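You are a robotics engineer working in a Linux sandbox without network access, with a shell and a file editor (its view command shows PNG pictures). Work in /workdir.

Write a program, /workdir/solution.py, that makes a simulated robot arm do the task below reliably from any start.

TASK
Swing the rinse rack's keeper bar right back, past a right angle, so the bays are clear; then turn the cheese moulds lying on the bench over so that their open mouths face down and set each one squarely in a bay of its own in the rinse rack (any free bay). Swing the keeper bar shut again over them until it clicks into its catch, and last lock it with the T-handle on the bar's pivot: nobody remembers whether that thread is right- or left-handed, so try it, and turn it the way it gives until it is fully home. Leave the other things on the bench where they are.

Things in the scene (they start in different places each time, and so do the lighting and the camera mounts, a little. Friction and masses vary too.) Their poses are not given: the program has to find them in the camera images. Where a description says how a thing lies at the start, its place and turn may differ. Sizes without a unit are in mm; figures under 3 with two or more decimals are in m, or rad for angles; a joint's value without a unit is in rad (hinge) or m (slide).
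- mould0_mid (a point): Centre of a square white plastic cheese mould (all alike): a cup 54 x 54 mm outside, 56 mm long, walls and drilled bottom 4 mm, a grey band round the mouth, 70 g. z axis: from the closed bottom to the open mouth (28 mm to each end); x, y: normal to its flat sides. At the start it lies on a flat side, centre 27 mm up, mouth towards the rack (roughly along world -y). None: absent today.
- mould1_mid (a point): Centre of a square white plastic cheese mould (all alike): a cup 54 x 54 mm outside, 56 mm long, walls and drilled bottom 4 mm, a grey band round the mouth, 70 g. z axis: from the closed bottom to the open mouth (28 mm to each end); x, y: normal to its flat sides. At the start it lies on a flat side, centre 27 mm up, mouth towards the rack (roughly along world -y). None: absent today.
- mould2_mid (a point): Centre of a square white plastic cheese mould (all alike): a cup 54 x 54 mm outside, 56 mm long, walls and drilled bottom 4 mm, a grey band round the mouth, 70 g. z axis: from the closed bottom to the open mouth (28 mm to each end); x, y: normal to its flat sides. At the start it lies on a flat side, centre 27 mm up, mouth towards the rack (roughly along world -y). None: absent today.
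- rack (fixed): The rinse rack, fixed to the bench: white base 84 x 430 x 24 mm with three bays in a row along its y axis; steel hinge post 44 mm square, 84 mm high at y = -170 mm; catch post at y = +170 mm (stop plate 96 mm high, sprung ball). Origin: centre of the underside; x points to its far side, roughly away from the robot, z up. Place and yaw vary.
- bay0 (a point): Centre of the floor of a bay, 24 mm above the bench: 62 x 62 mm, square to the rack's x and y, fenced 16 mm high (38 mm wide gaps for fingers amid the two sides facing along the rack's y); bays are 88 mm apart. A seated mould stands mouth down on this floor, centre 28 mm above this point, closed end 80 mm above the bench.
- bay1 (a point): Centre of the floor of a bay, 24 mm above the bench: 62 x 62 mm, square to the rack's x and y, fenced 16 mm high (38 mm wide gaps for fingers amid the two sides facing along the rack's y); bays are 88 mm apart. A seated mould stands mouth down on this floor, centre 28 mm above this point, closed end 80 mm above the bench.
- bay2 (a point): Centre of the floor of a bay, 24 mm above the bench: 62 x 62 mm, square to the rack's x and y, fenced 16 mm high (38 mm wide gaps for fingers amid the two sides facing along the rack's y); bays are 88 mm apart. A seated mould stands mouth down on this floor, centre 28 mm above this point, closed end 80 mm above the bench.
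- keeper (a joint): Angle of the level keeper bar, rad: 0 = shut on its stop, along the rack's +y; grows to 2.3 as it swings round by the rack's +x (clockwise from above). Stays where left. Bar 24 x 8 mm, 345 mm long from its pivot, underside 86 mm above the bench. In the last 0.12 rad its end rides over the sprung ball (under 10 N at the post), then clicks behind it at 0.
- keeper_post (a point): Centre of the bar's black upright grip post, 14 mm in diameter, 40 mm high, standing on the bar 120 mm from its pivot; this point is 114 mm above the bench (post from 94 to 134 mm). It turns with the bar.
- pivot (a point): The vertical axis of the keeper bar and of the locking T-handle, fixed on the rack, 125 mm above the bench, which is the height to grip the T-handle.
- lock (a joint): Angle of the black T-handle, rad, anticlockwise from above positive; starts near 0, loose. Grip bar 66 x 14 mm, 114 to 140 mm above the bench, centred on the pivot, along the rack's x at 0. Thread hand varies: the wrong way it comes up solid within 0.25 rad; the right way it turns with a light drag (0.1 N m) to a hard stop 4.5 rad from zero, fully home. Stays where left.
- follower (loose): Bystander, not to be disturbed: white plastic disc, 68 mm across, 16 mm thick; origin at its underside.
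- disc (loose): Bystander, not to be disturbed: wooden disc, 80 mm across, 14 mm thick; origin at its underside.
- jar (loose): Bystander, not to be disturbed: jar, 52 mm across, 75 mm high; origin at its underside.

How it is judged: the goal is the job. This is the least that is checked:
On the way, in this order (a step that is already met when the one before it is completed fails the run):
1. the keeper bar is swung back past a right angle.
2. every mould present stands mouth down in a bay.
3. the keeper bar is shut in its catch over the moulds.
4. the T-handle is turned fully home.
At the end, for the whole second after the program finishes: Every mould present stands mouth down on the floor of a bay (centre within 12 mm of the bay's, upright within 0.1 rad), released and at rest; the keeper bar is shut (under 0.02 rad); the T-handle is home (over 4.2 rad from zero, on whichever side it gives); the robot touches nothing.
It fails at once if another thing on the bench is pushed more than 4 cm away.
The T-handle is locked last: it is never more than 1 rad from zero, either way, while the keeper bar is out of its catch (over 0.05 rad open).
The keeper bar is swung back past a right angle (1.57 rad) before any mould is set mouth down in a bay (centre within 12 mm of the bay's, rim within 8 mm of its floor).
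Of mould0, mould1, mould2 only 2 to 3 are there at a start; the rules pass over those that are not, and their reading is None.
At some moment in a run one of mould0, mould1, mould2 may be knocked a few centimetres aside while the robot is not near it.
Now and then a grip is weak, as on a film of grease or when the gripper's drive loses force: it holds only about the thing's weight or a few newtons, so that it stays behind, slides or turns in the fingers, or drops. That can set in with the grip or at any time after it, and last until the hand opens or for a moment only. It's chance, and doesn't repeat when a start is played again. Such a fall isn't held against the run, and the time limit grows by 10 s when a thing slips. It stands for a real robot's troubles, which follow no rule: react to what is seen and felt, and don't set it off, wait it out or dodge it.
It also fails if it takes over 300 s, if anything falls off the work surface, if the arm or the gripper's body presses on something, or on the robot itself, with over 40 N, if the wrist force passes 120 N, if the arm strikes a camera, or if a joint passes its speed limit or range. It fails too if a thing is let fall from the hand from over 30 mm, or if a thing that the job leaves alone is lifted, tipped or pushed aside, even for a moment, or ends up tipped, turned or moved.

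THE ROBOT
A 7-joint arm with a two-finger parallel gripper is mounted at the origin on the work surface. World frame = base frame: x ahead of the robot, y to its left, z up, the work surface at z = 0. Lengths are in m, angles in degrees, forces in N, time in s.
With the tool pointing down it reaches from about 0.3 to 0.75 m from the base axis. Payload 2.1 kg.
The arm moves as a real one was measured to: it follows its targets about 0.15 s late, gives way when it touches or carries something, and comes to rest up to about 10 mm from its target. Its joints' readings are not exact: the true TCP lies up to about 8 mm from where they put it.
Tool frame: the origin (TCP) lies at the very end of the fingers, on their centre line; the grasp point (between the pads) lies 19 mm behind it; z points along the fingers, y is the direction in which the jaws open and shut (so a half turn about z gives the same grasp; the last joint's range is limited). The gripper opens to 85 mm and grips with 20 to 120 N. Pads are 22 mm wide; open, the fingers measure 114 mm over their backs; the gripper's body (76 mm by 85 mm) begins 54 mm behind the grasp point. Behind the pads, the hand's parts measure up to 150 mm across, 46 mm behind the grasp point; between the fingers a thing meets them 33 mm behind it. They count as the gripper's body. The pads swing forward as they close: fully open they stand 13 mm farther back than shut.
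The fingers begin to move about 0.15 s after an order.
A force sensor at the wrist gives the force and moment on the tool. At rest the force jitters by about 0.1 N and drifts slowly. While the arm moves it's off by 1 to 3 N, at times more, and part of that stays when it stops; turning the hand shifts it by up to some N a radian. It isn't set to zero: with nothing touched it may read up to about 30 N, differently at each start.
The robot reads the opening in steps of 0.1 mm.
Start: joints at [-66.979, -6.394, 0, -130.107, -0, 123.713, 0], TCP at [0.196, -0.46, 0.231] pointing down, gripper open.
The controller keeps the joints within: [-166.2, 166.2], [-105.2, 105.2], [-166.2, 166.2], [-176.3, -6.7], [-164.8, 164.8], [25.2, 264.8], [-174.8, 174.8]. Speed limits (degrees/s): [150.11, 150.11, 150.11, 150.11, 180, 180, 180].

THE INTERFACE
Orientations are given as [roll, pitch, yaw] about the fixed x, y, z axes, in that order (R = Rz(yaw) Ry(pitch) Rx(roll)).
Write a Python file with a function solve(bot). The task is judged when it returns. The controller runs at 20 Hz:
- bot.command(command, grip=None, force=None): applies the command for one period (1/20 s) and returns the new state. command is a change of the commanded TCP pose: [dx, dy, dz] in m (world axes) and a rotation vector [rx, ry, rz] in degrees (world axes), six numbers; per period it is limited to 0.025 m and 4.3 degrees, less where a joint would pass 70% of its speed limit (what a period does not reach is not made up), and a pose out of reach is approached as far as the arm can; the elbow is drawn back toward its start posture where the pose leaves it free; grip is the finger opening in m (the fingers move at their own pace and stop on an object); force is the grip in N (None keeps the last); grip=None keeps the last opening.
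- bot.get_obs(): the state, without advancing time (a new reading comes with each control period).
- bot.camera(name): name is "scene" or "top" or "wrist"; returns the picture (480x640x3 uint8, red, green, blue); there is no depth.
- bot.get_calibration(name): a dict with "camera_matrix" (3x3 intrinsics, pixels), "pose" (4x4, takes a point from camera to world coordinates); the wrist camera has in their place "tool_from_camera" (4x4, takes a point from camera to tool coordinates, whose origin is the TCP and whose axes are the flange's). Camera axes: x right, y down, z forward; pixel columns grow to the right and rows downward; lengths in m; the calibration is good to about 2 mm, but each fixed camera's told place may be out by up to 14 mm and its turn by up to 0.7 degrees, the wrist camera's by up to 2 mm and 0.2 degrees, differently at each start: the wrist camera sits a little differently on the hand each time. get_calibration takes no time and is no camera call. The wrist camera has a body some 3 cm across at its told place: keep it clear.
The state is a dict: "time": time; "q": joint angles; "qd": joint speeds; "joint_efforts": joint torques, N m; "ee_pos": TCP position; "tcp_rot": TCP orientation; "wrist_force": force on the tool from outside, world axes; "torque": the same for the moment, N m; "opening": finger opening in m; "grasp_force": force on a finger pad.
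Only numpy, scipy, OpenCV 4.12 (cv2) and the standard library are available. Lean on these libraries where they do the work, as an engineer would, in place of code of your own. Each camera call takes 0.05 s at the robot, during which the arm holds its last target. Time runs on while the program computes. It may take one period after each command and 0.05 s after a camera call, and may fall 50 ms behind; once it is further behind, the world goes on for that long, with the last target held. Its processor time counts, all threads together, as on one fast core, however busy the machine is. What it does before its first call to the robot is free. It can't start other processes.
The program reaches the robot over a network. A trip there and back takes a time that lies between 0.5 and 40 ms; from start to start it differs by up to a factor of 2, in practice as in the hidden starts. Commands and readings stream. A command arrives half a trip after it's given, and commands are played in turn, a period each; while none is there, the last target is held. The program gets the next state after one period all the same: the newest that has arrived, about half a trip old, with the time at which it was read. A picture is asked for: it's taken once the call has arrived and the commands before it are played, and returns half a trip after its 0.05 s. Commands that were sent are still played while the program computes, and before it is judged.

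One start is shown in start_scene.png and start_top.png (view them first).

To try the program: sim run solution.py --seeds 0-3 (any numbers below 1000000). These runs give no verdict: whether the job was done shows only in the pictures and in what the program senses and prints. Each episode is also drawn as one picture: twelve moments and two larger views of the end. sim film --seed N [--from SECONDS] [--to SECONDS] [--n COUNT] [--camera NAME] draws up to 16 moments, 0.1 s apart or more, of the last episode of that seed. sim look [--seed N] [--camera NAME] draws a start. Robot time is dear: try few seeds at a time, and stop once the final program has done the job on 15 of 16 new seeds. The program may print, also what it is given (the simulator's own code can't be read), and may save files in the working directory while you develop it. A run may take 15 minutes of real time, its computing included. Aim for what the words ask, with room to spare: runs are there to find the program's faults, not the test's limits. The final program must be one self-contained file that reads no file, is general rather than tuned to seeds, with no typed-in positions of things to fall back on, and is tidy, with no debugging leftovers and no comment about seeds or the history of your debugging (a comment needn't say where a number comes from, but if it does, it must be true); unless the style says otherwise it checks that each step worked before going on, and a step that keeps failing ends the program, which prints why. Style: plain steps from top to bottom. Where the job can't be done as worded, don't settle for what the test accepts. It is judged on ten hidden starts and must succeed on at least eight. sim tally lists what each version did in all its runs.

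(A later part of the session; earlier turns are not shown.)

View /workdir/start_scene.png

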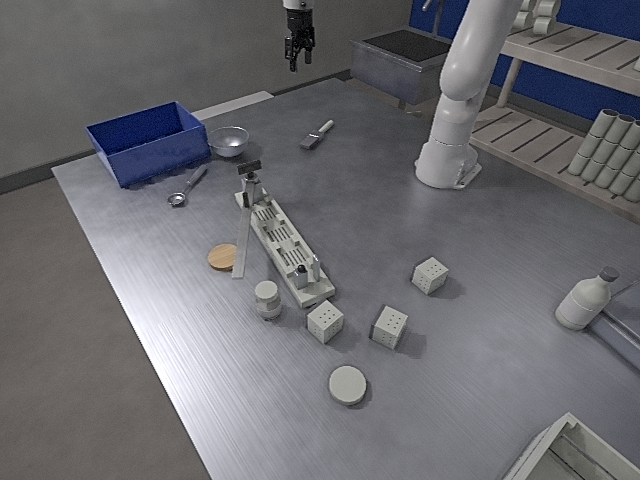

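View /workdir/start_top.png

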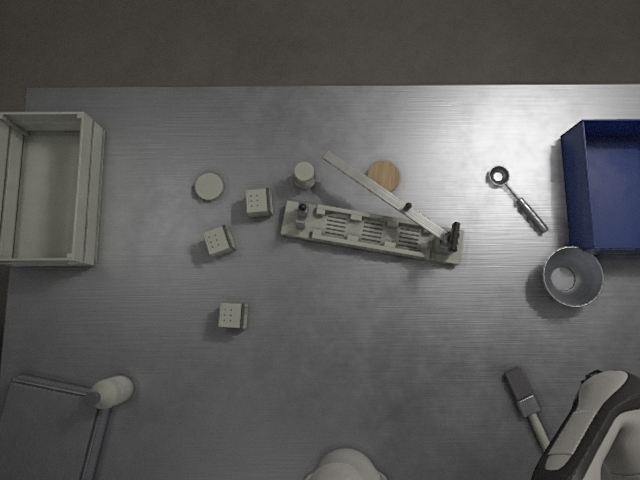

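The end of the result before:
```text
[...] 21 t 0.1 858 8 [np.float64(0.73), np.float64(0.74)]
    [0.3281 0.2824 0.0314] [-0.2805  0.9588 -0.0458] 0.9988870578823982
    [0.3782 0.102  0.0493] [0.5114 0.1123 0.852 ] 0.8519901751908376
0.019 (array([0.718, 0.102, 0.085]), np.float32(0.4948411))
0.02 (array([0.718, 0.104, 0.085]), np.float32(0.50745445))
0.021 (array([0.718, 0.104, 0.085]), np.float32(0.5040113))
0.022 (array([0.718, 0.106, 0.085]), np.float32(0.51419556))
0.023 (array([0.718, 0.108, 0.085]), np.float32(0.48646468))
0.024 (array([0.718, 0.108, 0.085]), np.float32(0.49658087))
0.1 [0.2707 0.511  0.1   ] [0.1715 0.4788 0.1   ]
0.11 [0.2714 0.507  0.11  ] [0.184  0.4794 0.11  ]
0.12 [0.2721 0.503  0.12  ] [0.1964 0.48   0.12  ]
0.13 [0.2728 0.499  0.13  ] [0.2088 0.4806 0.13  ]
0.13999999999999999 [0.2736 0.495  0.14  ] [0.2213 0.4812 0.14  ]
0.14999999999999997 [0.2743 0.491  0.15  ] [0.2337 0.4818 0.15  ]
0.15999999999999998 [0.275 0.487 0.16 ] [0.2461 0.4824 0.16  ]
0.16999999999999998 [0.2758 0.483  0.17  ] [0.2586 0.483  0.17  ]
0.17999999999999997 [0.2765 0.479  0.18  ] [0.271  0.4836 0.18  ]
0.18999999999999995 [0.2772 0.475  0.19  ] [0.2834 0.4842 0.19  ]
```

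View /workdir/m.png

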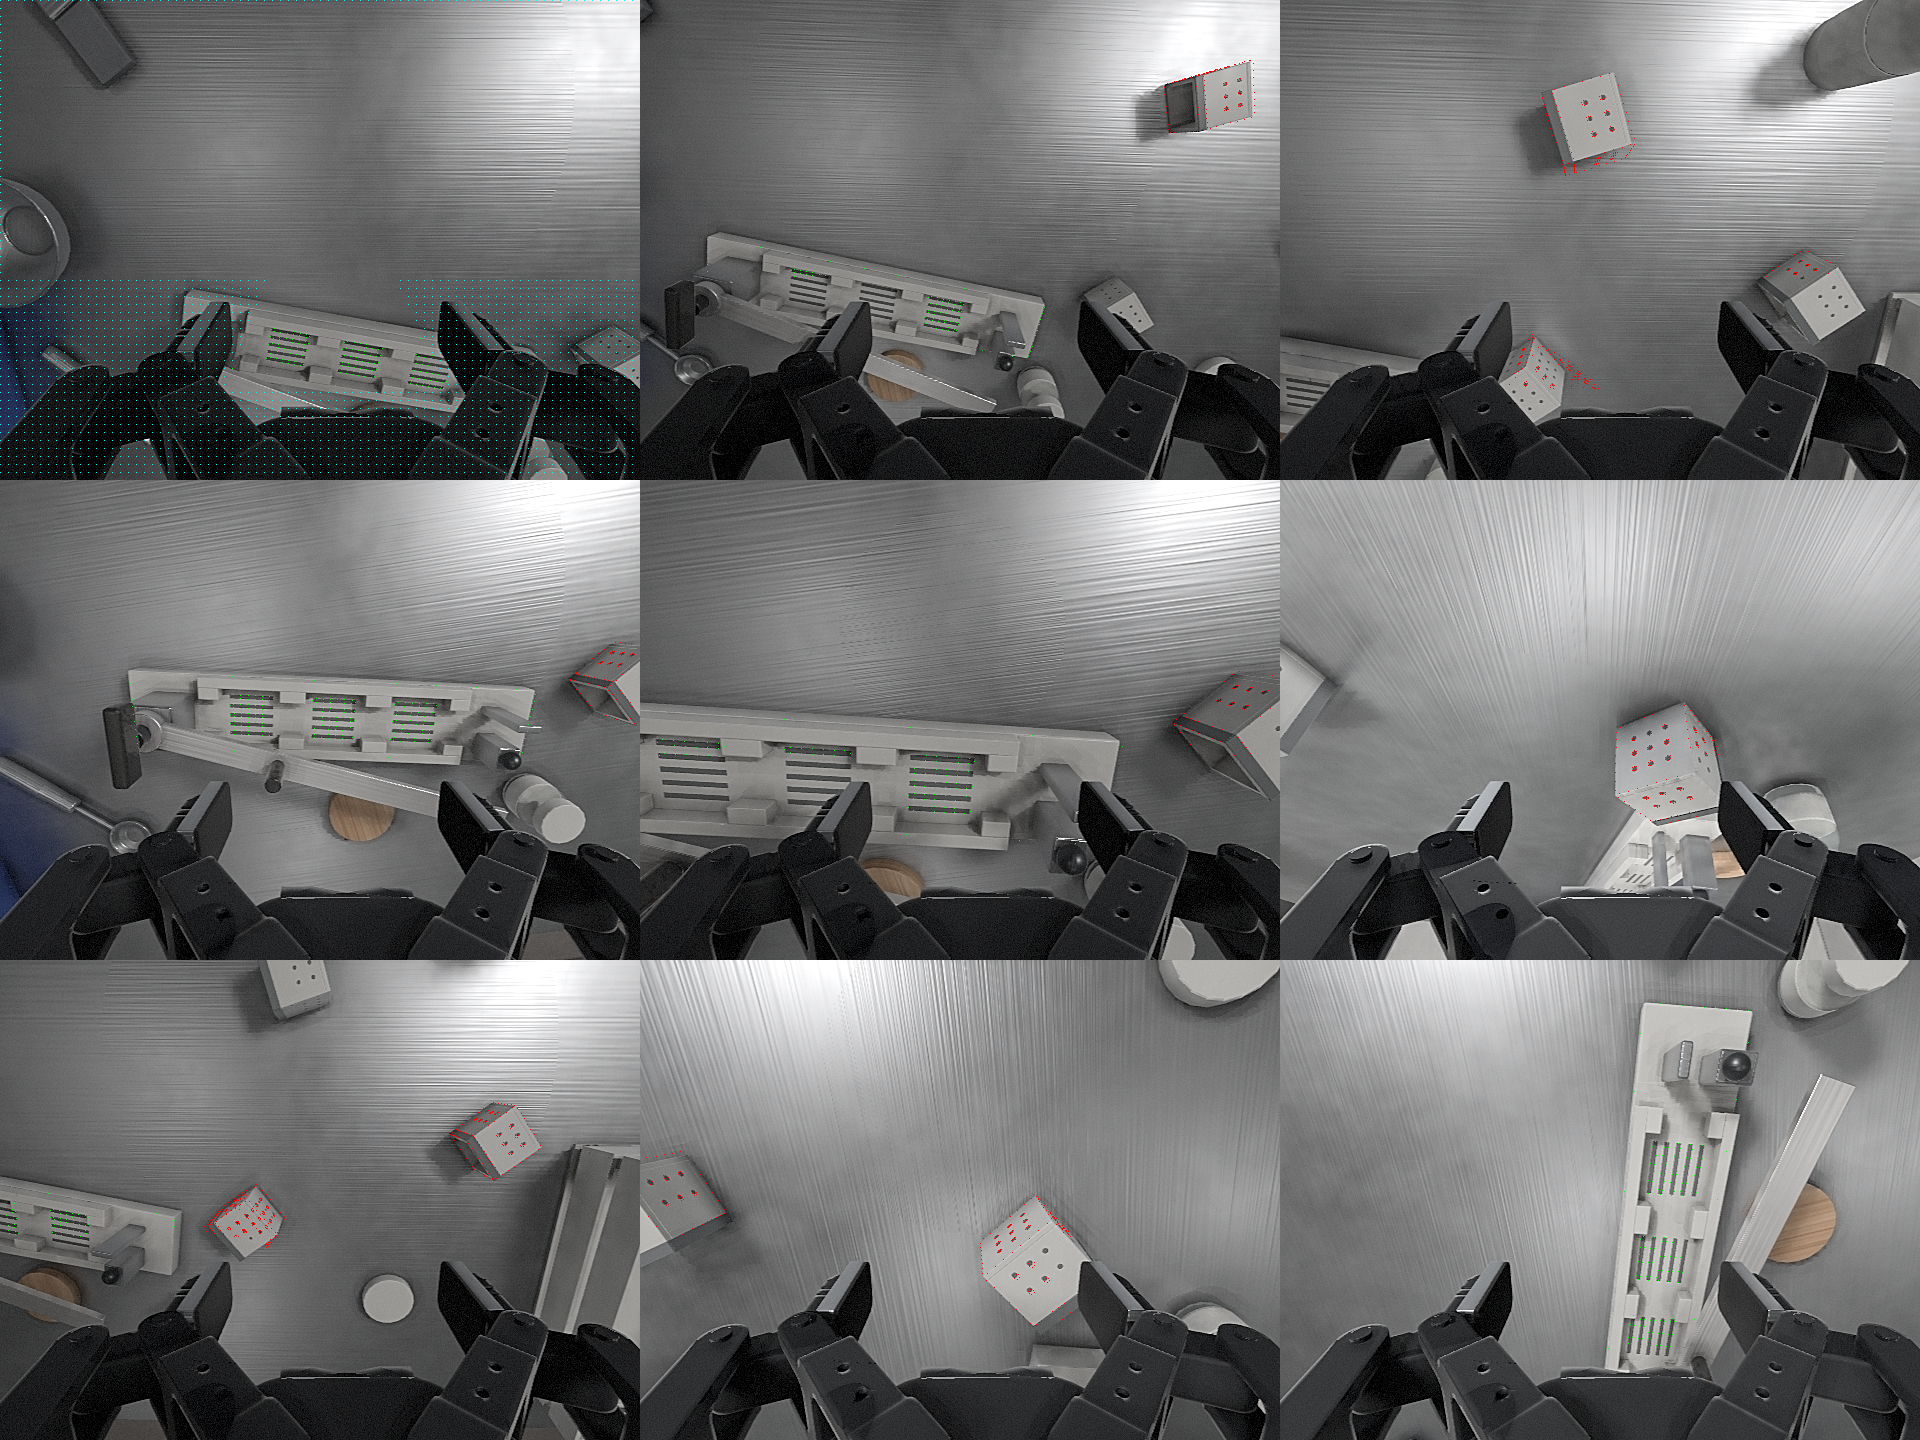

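```bash
cd /workdir; python3 - <<'E'
s=open('parts/2_vision.py').read()
s=s.replace("(-0.014, 0), (0,))","(-0.016, -0.002), (0,))")
s=s.replace("""        near, far = (eye + ray * np.minimum((x - eye[0]) / np.maximum(ray[..., :1], 1e-6), 1) for x in (-0.013, 0.013))
        finger = (near[..., 0] > -0.0131) & (near[..., 2] < 0) & (abs(far[..., 1]) > self.opening / 2 - 0.003)
        return seen & ~finger & (ray[..., 0] < 0.8 * ray[..., 2])
""","""        near, far = (eye + ray * np.minimum((x - eye[0]) / np.maximum(ray[..., :1], 1e-6), 1) for x in (-0.012, 0.012))
        behind_pads = (near[..., 0] > -0.0121) & (near[..., 2] < 0.002 - pad_setback(self.opening))
        finger = behind_pads & (np.minimum(abs(far[..., 1]), 1.2 * abs(near[..., 1])) > self.opening / 2 - 0.003)
        return seen & ~finger & (ray[..., 0] < 0.85 * ray[..., 2])
""")
s=s.replace('''    _, _, stats, centres = cv2.connectedComponentsWithStats(core.astype(np.uint8))
    width, height, area = stats[:, 2:].T
    longer = np.maximum(width, height)
    return centres[(area >= 3) & (longer <= 15) & (area > 0.22 * longer ** 2)]
''','''    _, _, stats, centres = cv2.connectedComponentsWithStats(core.astype(np.uint8))
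    longer, area = stats[:, 2:4].max(1), stats[:, 4]
    compact = (area >= 3) & (longer <= 15) & (area > 0.2 * longer ** 2)
    centres, radii = centres[compact], longer[compact] / 2 + 1.5
    a = np.arange(16) * np.pi / 8
    around = view.sample(centres[:, None] + radii[:, None, None] * np.c_[np.cos(a), np.sin(a)])
    depth = np.median(around, 1) - view.sample(centres[:, None])[:, 0]
    return centres[(depth > 0.07) & (np.ptp(around, axis=1) < 0.7 * depth)]
''')
s=s.replace("np.mean((abs(found[2]) < 1) & (found[3] > 0.02))","np.sum((abs(found[2]) < 0.8) & (found[3] > 0.025)) / (len(found[2]) + 10)")
open('parts/2_vision.py','w').write(s)
s=open('parts/1_head.py').read()
s+='''def pad_setback(opening):
    """How far the fingertips stand behind the TCP at this opening."""
    return 0.013 * (opening / 0.085) ** 2.5


'''
open('parts/1_head.py','w').write(s)
s=open('t1.py').read()
s=s[:s.index("for r in (.019")]+s[s.index("cv2.imwrite"):]
s=s.replace("    if s>.5:\n","    if s>.5:\n        rf,sf=fit_edges(v,r,RACK_EDGES,FREE,(3,2,2,2));e=match_edges(v,rf,RACK_EDGES,2);print('   free',rf[:3,3],Rotation.from_matrix(rf[:3,:3]).as_rotvec(degrees=True),round(sf,2),np.median(abs(e[2])))\n")
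s=s.replace(",'post',a,c,heading(B)-heading(r),sb,darkest_turn(v,piv,HANDLE_BODY,np.arange(-1.57,1.57,.02),.8))",",np.array([a,c,heading(B)-heading(r),sb]))")
s=s.replace(",SC)",",np.array(SC))")
open('t1.py','w').write(s)
E
python3 t1.py
```

View /workdir/m.png

```text
[ 0.587 -0.107  0.   ] -12.0 0.10462689399719238
0 t 0.01 36 1 []
   free [ 0.5858 -0.1163  0.0052] [ -0.779   -0.4858 -11.7378] 0.94 0.2811943292617798
   rack [ 0.5855 -0.116   0.0054] -11.27 0.92 0.11 [-1.145  0.    -1.145  0.   ]
1 t 0.03 37 1 [0.87]
    [0.3372 0.2613 0.0273] [ 0.2659 -0.963   0.0434] 0.9988490094161502
   free [ 0.5851 -0.1153  0.0085] [ -0.5892  -0.8823 -11.8239] 0.9 0.1715187132358551
   rack [ 0.5845 -0.1154  0.0088] -11.6 0.91 0.1 [-1.145  0.    -1.145  0.   ]
2 t 0.0 24 0 []
   free [ 0.5853 -0.113   0.0086] [ -0.9658  -0.1975 -11.7378] 0.76 0.20482976734638214
   rack [ 0.587 -0.113  0.006] -11.1 0.74 0.09 [-1.145  0.    -1.145  0.   ]
3 t 0.0 21 0 []
   free [ 0.5857 -0.1141  0.0063] [ -0.2862  -0.351  -11.3386] 0.91 0.23037536442279816
   rack [ 0.5854 -0.114   0.0065] -11.18 0.9 0.1 [-1.145  0.    -1.145  0.   ]
4 t 0.05 33 2 [0.8  0.81]
    [0.335  0.2648 0.0293] [ 0.2851 -0.9579  0.0334] 0.9994293764469706
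    [0.5924 0.1989 0.0345] [ 0.5752 -0.8175  0.0282] 0.9994889757985034
5 t 0.09 51 11 [0.86 0.86 0.85]
    [0.3346 0.2658 0.0329] [ 0.2818 -0.9591  0.0253] 0.9989442993339605
    [0.5901 0.2009 0.0376] [ 0.5882 -0.8084  0.0245] 0.9995803522256205
    [0.4924 0.4806 0.0333] [ 0.6304 -0.7762  0.01  ] 0.9997568160035335
6 t 0.04 34 2 [0.87]
    [0.3334 0.2664 0.0319] [ 0.2841 -0.9581  0.0363] 0.999270265662786
7 t 0.03 30 3 [0.87]
    [0.5876 0.2033 0.0357] [ 0.5925 -0.8056  0.0027] 0.9998176813775121
   free [ 0.5939 -0.1073  0.0063] [  0.0825  -1.263  -11.5328] 0.77 0.3425721973180771
   rack [ 0.593  -0.107   0.0065] -11.84 0.71 0.12 [-1.145  0.    -1.145  0.   ]
8 t 0.0 18 0 []
[ 0.587 -0.107  0.   ] -12.0 0.10553383827209473
9 t 0.03 27 1 [0.84]
    [0.5959 0.1995 0.0223] [ 0.5845 -0.8111  0.02  ] 0.9997875454423387
   free [ 0.5861 -0.1149  0.0056] [ -0.9291  -0.899  -11.8897] 0.88 0.2164076715707779
   rack [ 0.5858 -0.1149  0.0052] -11.65 0.84 0.11 [-0.94    0.5069 -0.9442  0.0333]
10 t 0.03 23 1 [0.83]
    [0.5937 0.1964 0.0311] [ 0.5814 -0.8134  0.0193] 0.9998068031445848
   free [ 0.5855 -0.1135  0.0079] [ -0.6875  -0.8665 -11.8241] 0.88 0.1828983575105667
   rack [ 0.585  -0.1136  0.0082] -11.64 0.87 0.12 [-0.1     0.0827 -0.1037  0.3117]
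11 t 0.0 13 0 []
   free [ 0.5865 -0.1127  0.0055] [ -0.9497  -1.1416 -11.7681] 0.89 0.22773191332817078
   rack [ 0.5856 -0.1125  0.0066] -11.48 0.86 0.11 [-0.215   0.3642 -0.2183  0.6792]
12 t 0.03 33 1 [0.85]
    [0.5935 0.2006 0.0295] [ 0.5846 -0.8111  0.0172] 0.9998434021831096
   free [ 0.5855 -0.1105  0.0076] [ -0.9476  -0.7681 -11.7939] 0.9 0.13805007934570312
   rack [ 0.5849 -0.1099  0.0082] -11.45 0.88 0.1 [-1.145  0.    -1.145  0.   ]
13 t 0.03 21 1 [0.87]
    [0.5914 0.2009 0.0344] [ 0.5829 -0.8122  0.0242] 0.9997083421708762
   free [ 0.5843 -0.1077  0.0099] [ -0.1306  -0.9171 -11.3793] 0.79 0.10097629204392433
   rack [ 0.5839 -0.1076  0.0097] -11.36 0.81 0.08 [-1.145  0.    -1.145  0.   ]
14 t 0.0 29 0 []
   free [ 0.5942 -0.1089  0.0064] [  0.0064  -1.114  -11.6239] 0.83 0.19174396246671677
   rack [ 0.5937 -0.1089  0.0063] -11.77 0.8 0.11 [-1.145  0.    -1.145  0.   ]
15 t 0.03 29 1 [0.85]
    [0.5939 0.198  0.032 ] [ 0.582  -0.813   0.0149] 0.9998130718661051
   free [ 0.5859 -0.1121  0.008 ] [ -0.5473  -1.1542 -11.7631] 0.91 0.21287058293819427
   rack [ 0.5854 -0.1122  0.0081] -11.6 0.88 0.11 [0.1    0.0287 0.0958 0.1556]
16 t 0.0 14 0 []
   free [ 0.584  -0.1128  0.0073] [ -0.6322  -0.4075 -11.7958] 0.89 0.36674031615257263
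   rack [ 0.5838 -0.1128  0.0072] -11.68 0.87 0.11 [-1.145  0.    -1.145  0.   ]
17 t 0.0 39 0 []
   free [ 0.5843 -0.1109  0.0072] [ -0.3423  -0.4145 -11.6361] 0.85 0.27822238206863403
   rack [ 0.5841 -0.1106  0.0075] -11.57 0.85 0.1 [-1.145  0.    -1.145  0.   ]
18 t 0.05 41 10 [0.9  0.82]
    [0.5894 0.2015 0.0347] [ 0.5828 -0.8125  0.0155] 0.9998625995834521
    [0.3328 0.2667 0.0317] [ 0.2812 -0.9596  0.0094] 0.9999334919731584
19 t 0.09 37 12 [0.86]
    [0.5906 0.2033 0.0364] [ 0.5852 -0.8105  0.023 ] 0.9996224690874939
20 t 0.08 38 4 [0.83 0.84]
    [0.4945 0.4794 0.0342] [ 0.6193 -0.7849  0.0199] 0.9997159586064923
    [0.591  0.2002 0.0381] [ 0.5798 -0.8146  0.0186] 0.9997978608021247
   free [ 0.5823 -0.1086  0.0125] [ -0.2838  -0.6976 -11.9383] 0.85 0.13999436795711517
   rack [ 0.5816 -0.1074  0.0136] -11.78 0.85 0.09 [-1.145  0.    -1.145  0.   ]
21 t 0.03 20 1 [0.85]
    [0.3321 0.2679 0.0319] [ 0.2827 -0.9592  0.0081] 0.9999544198873028
```

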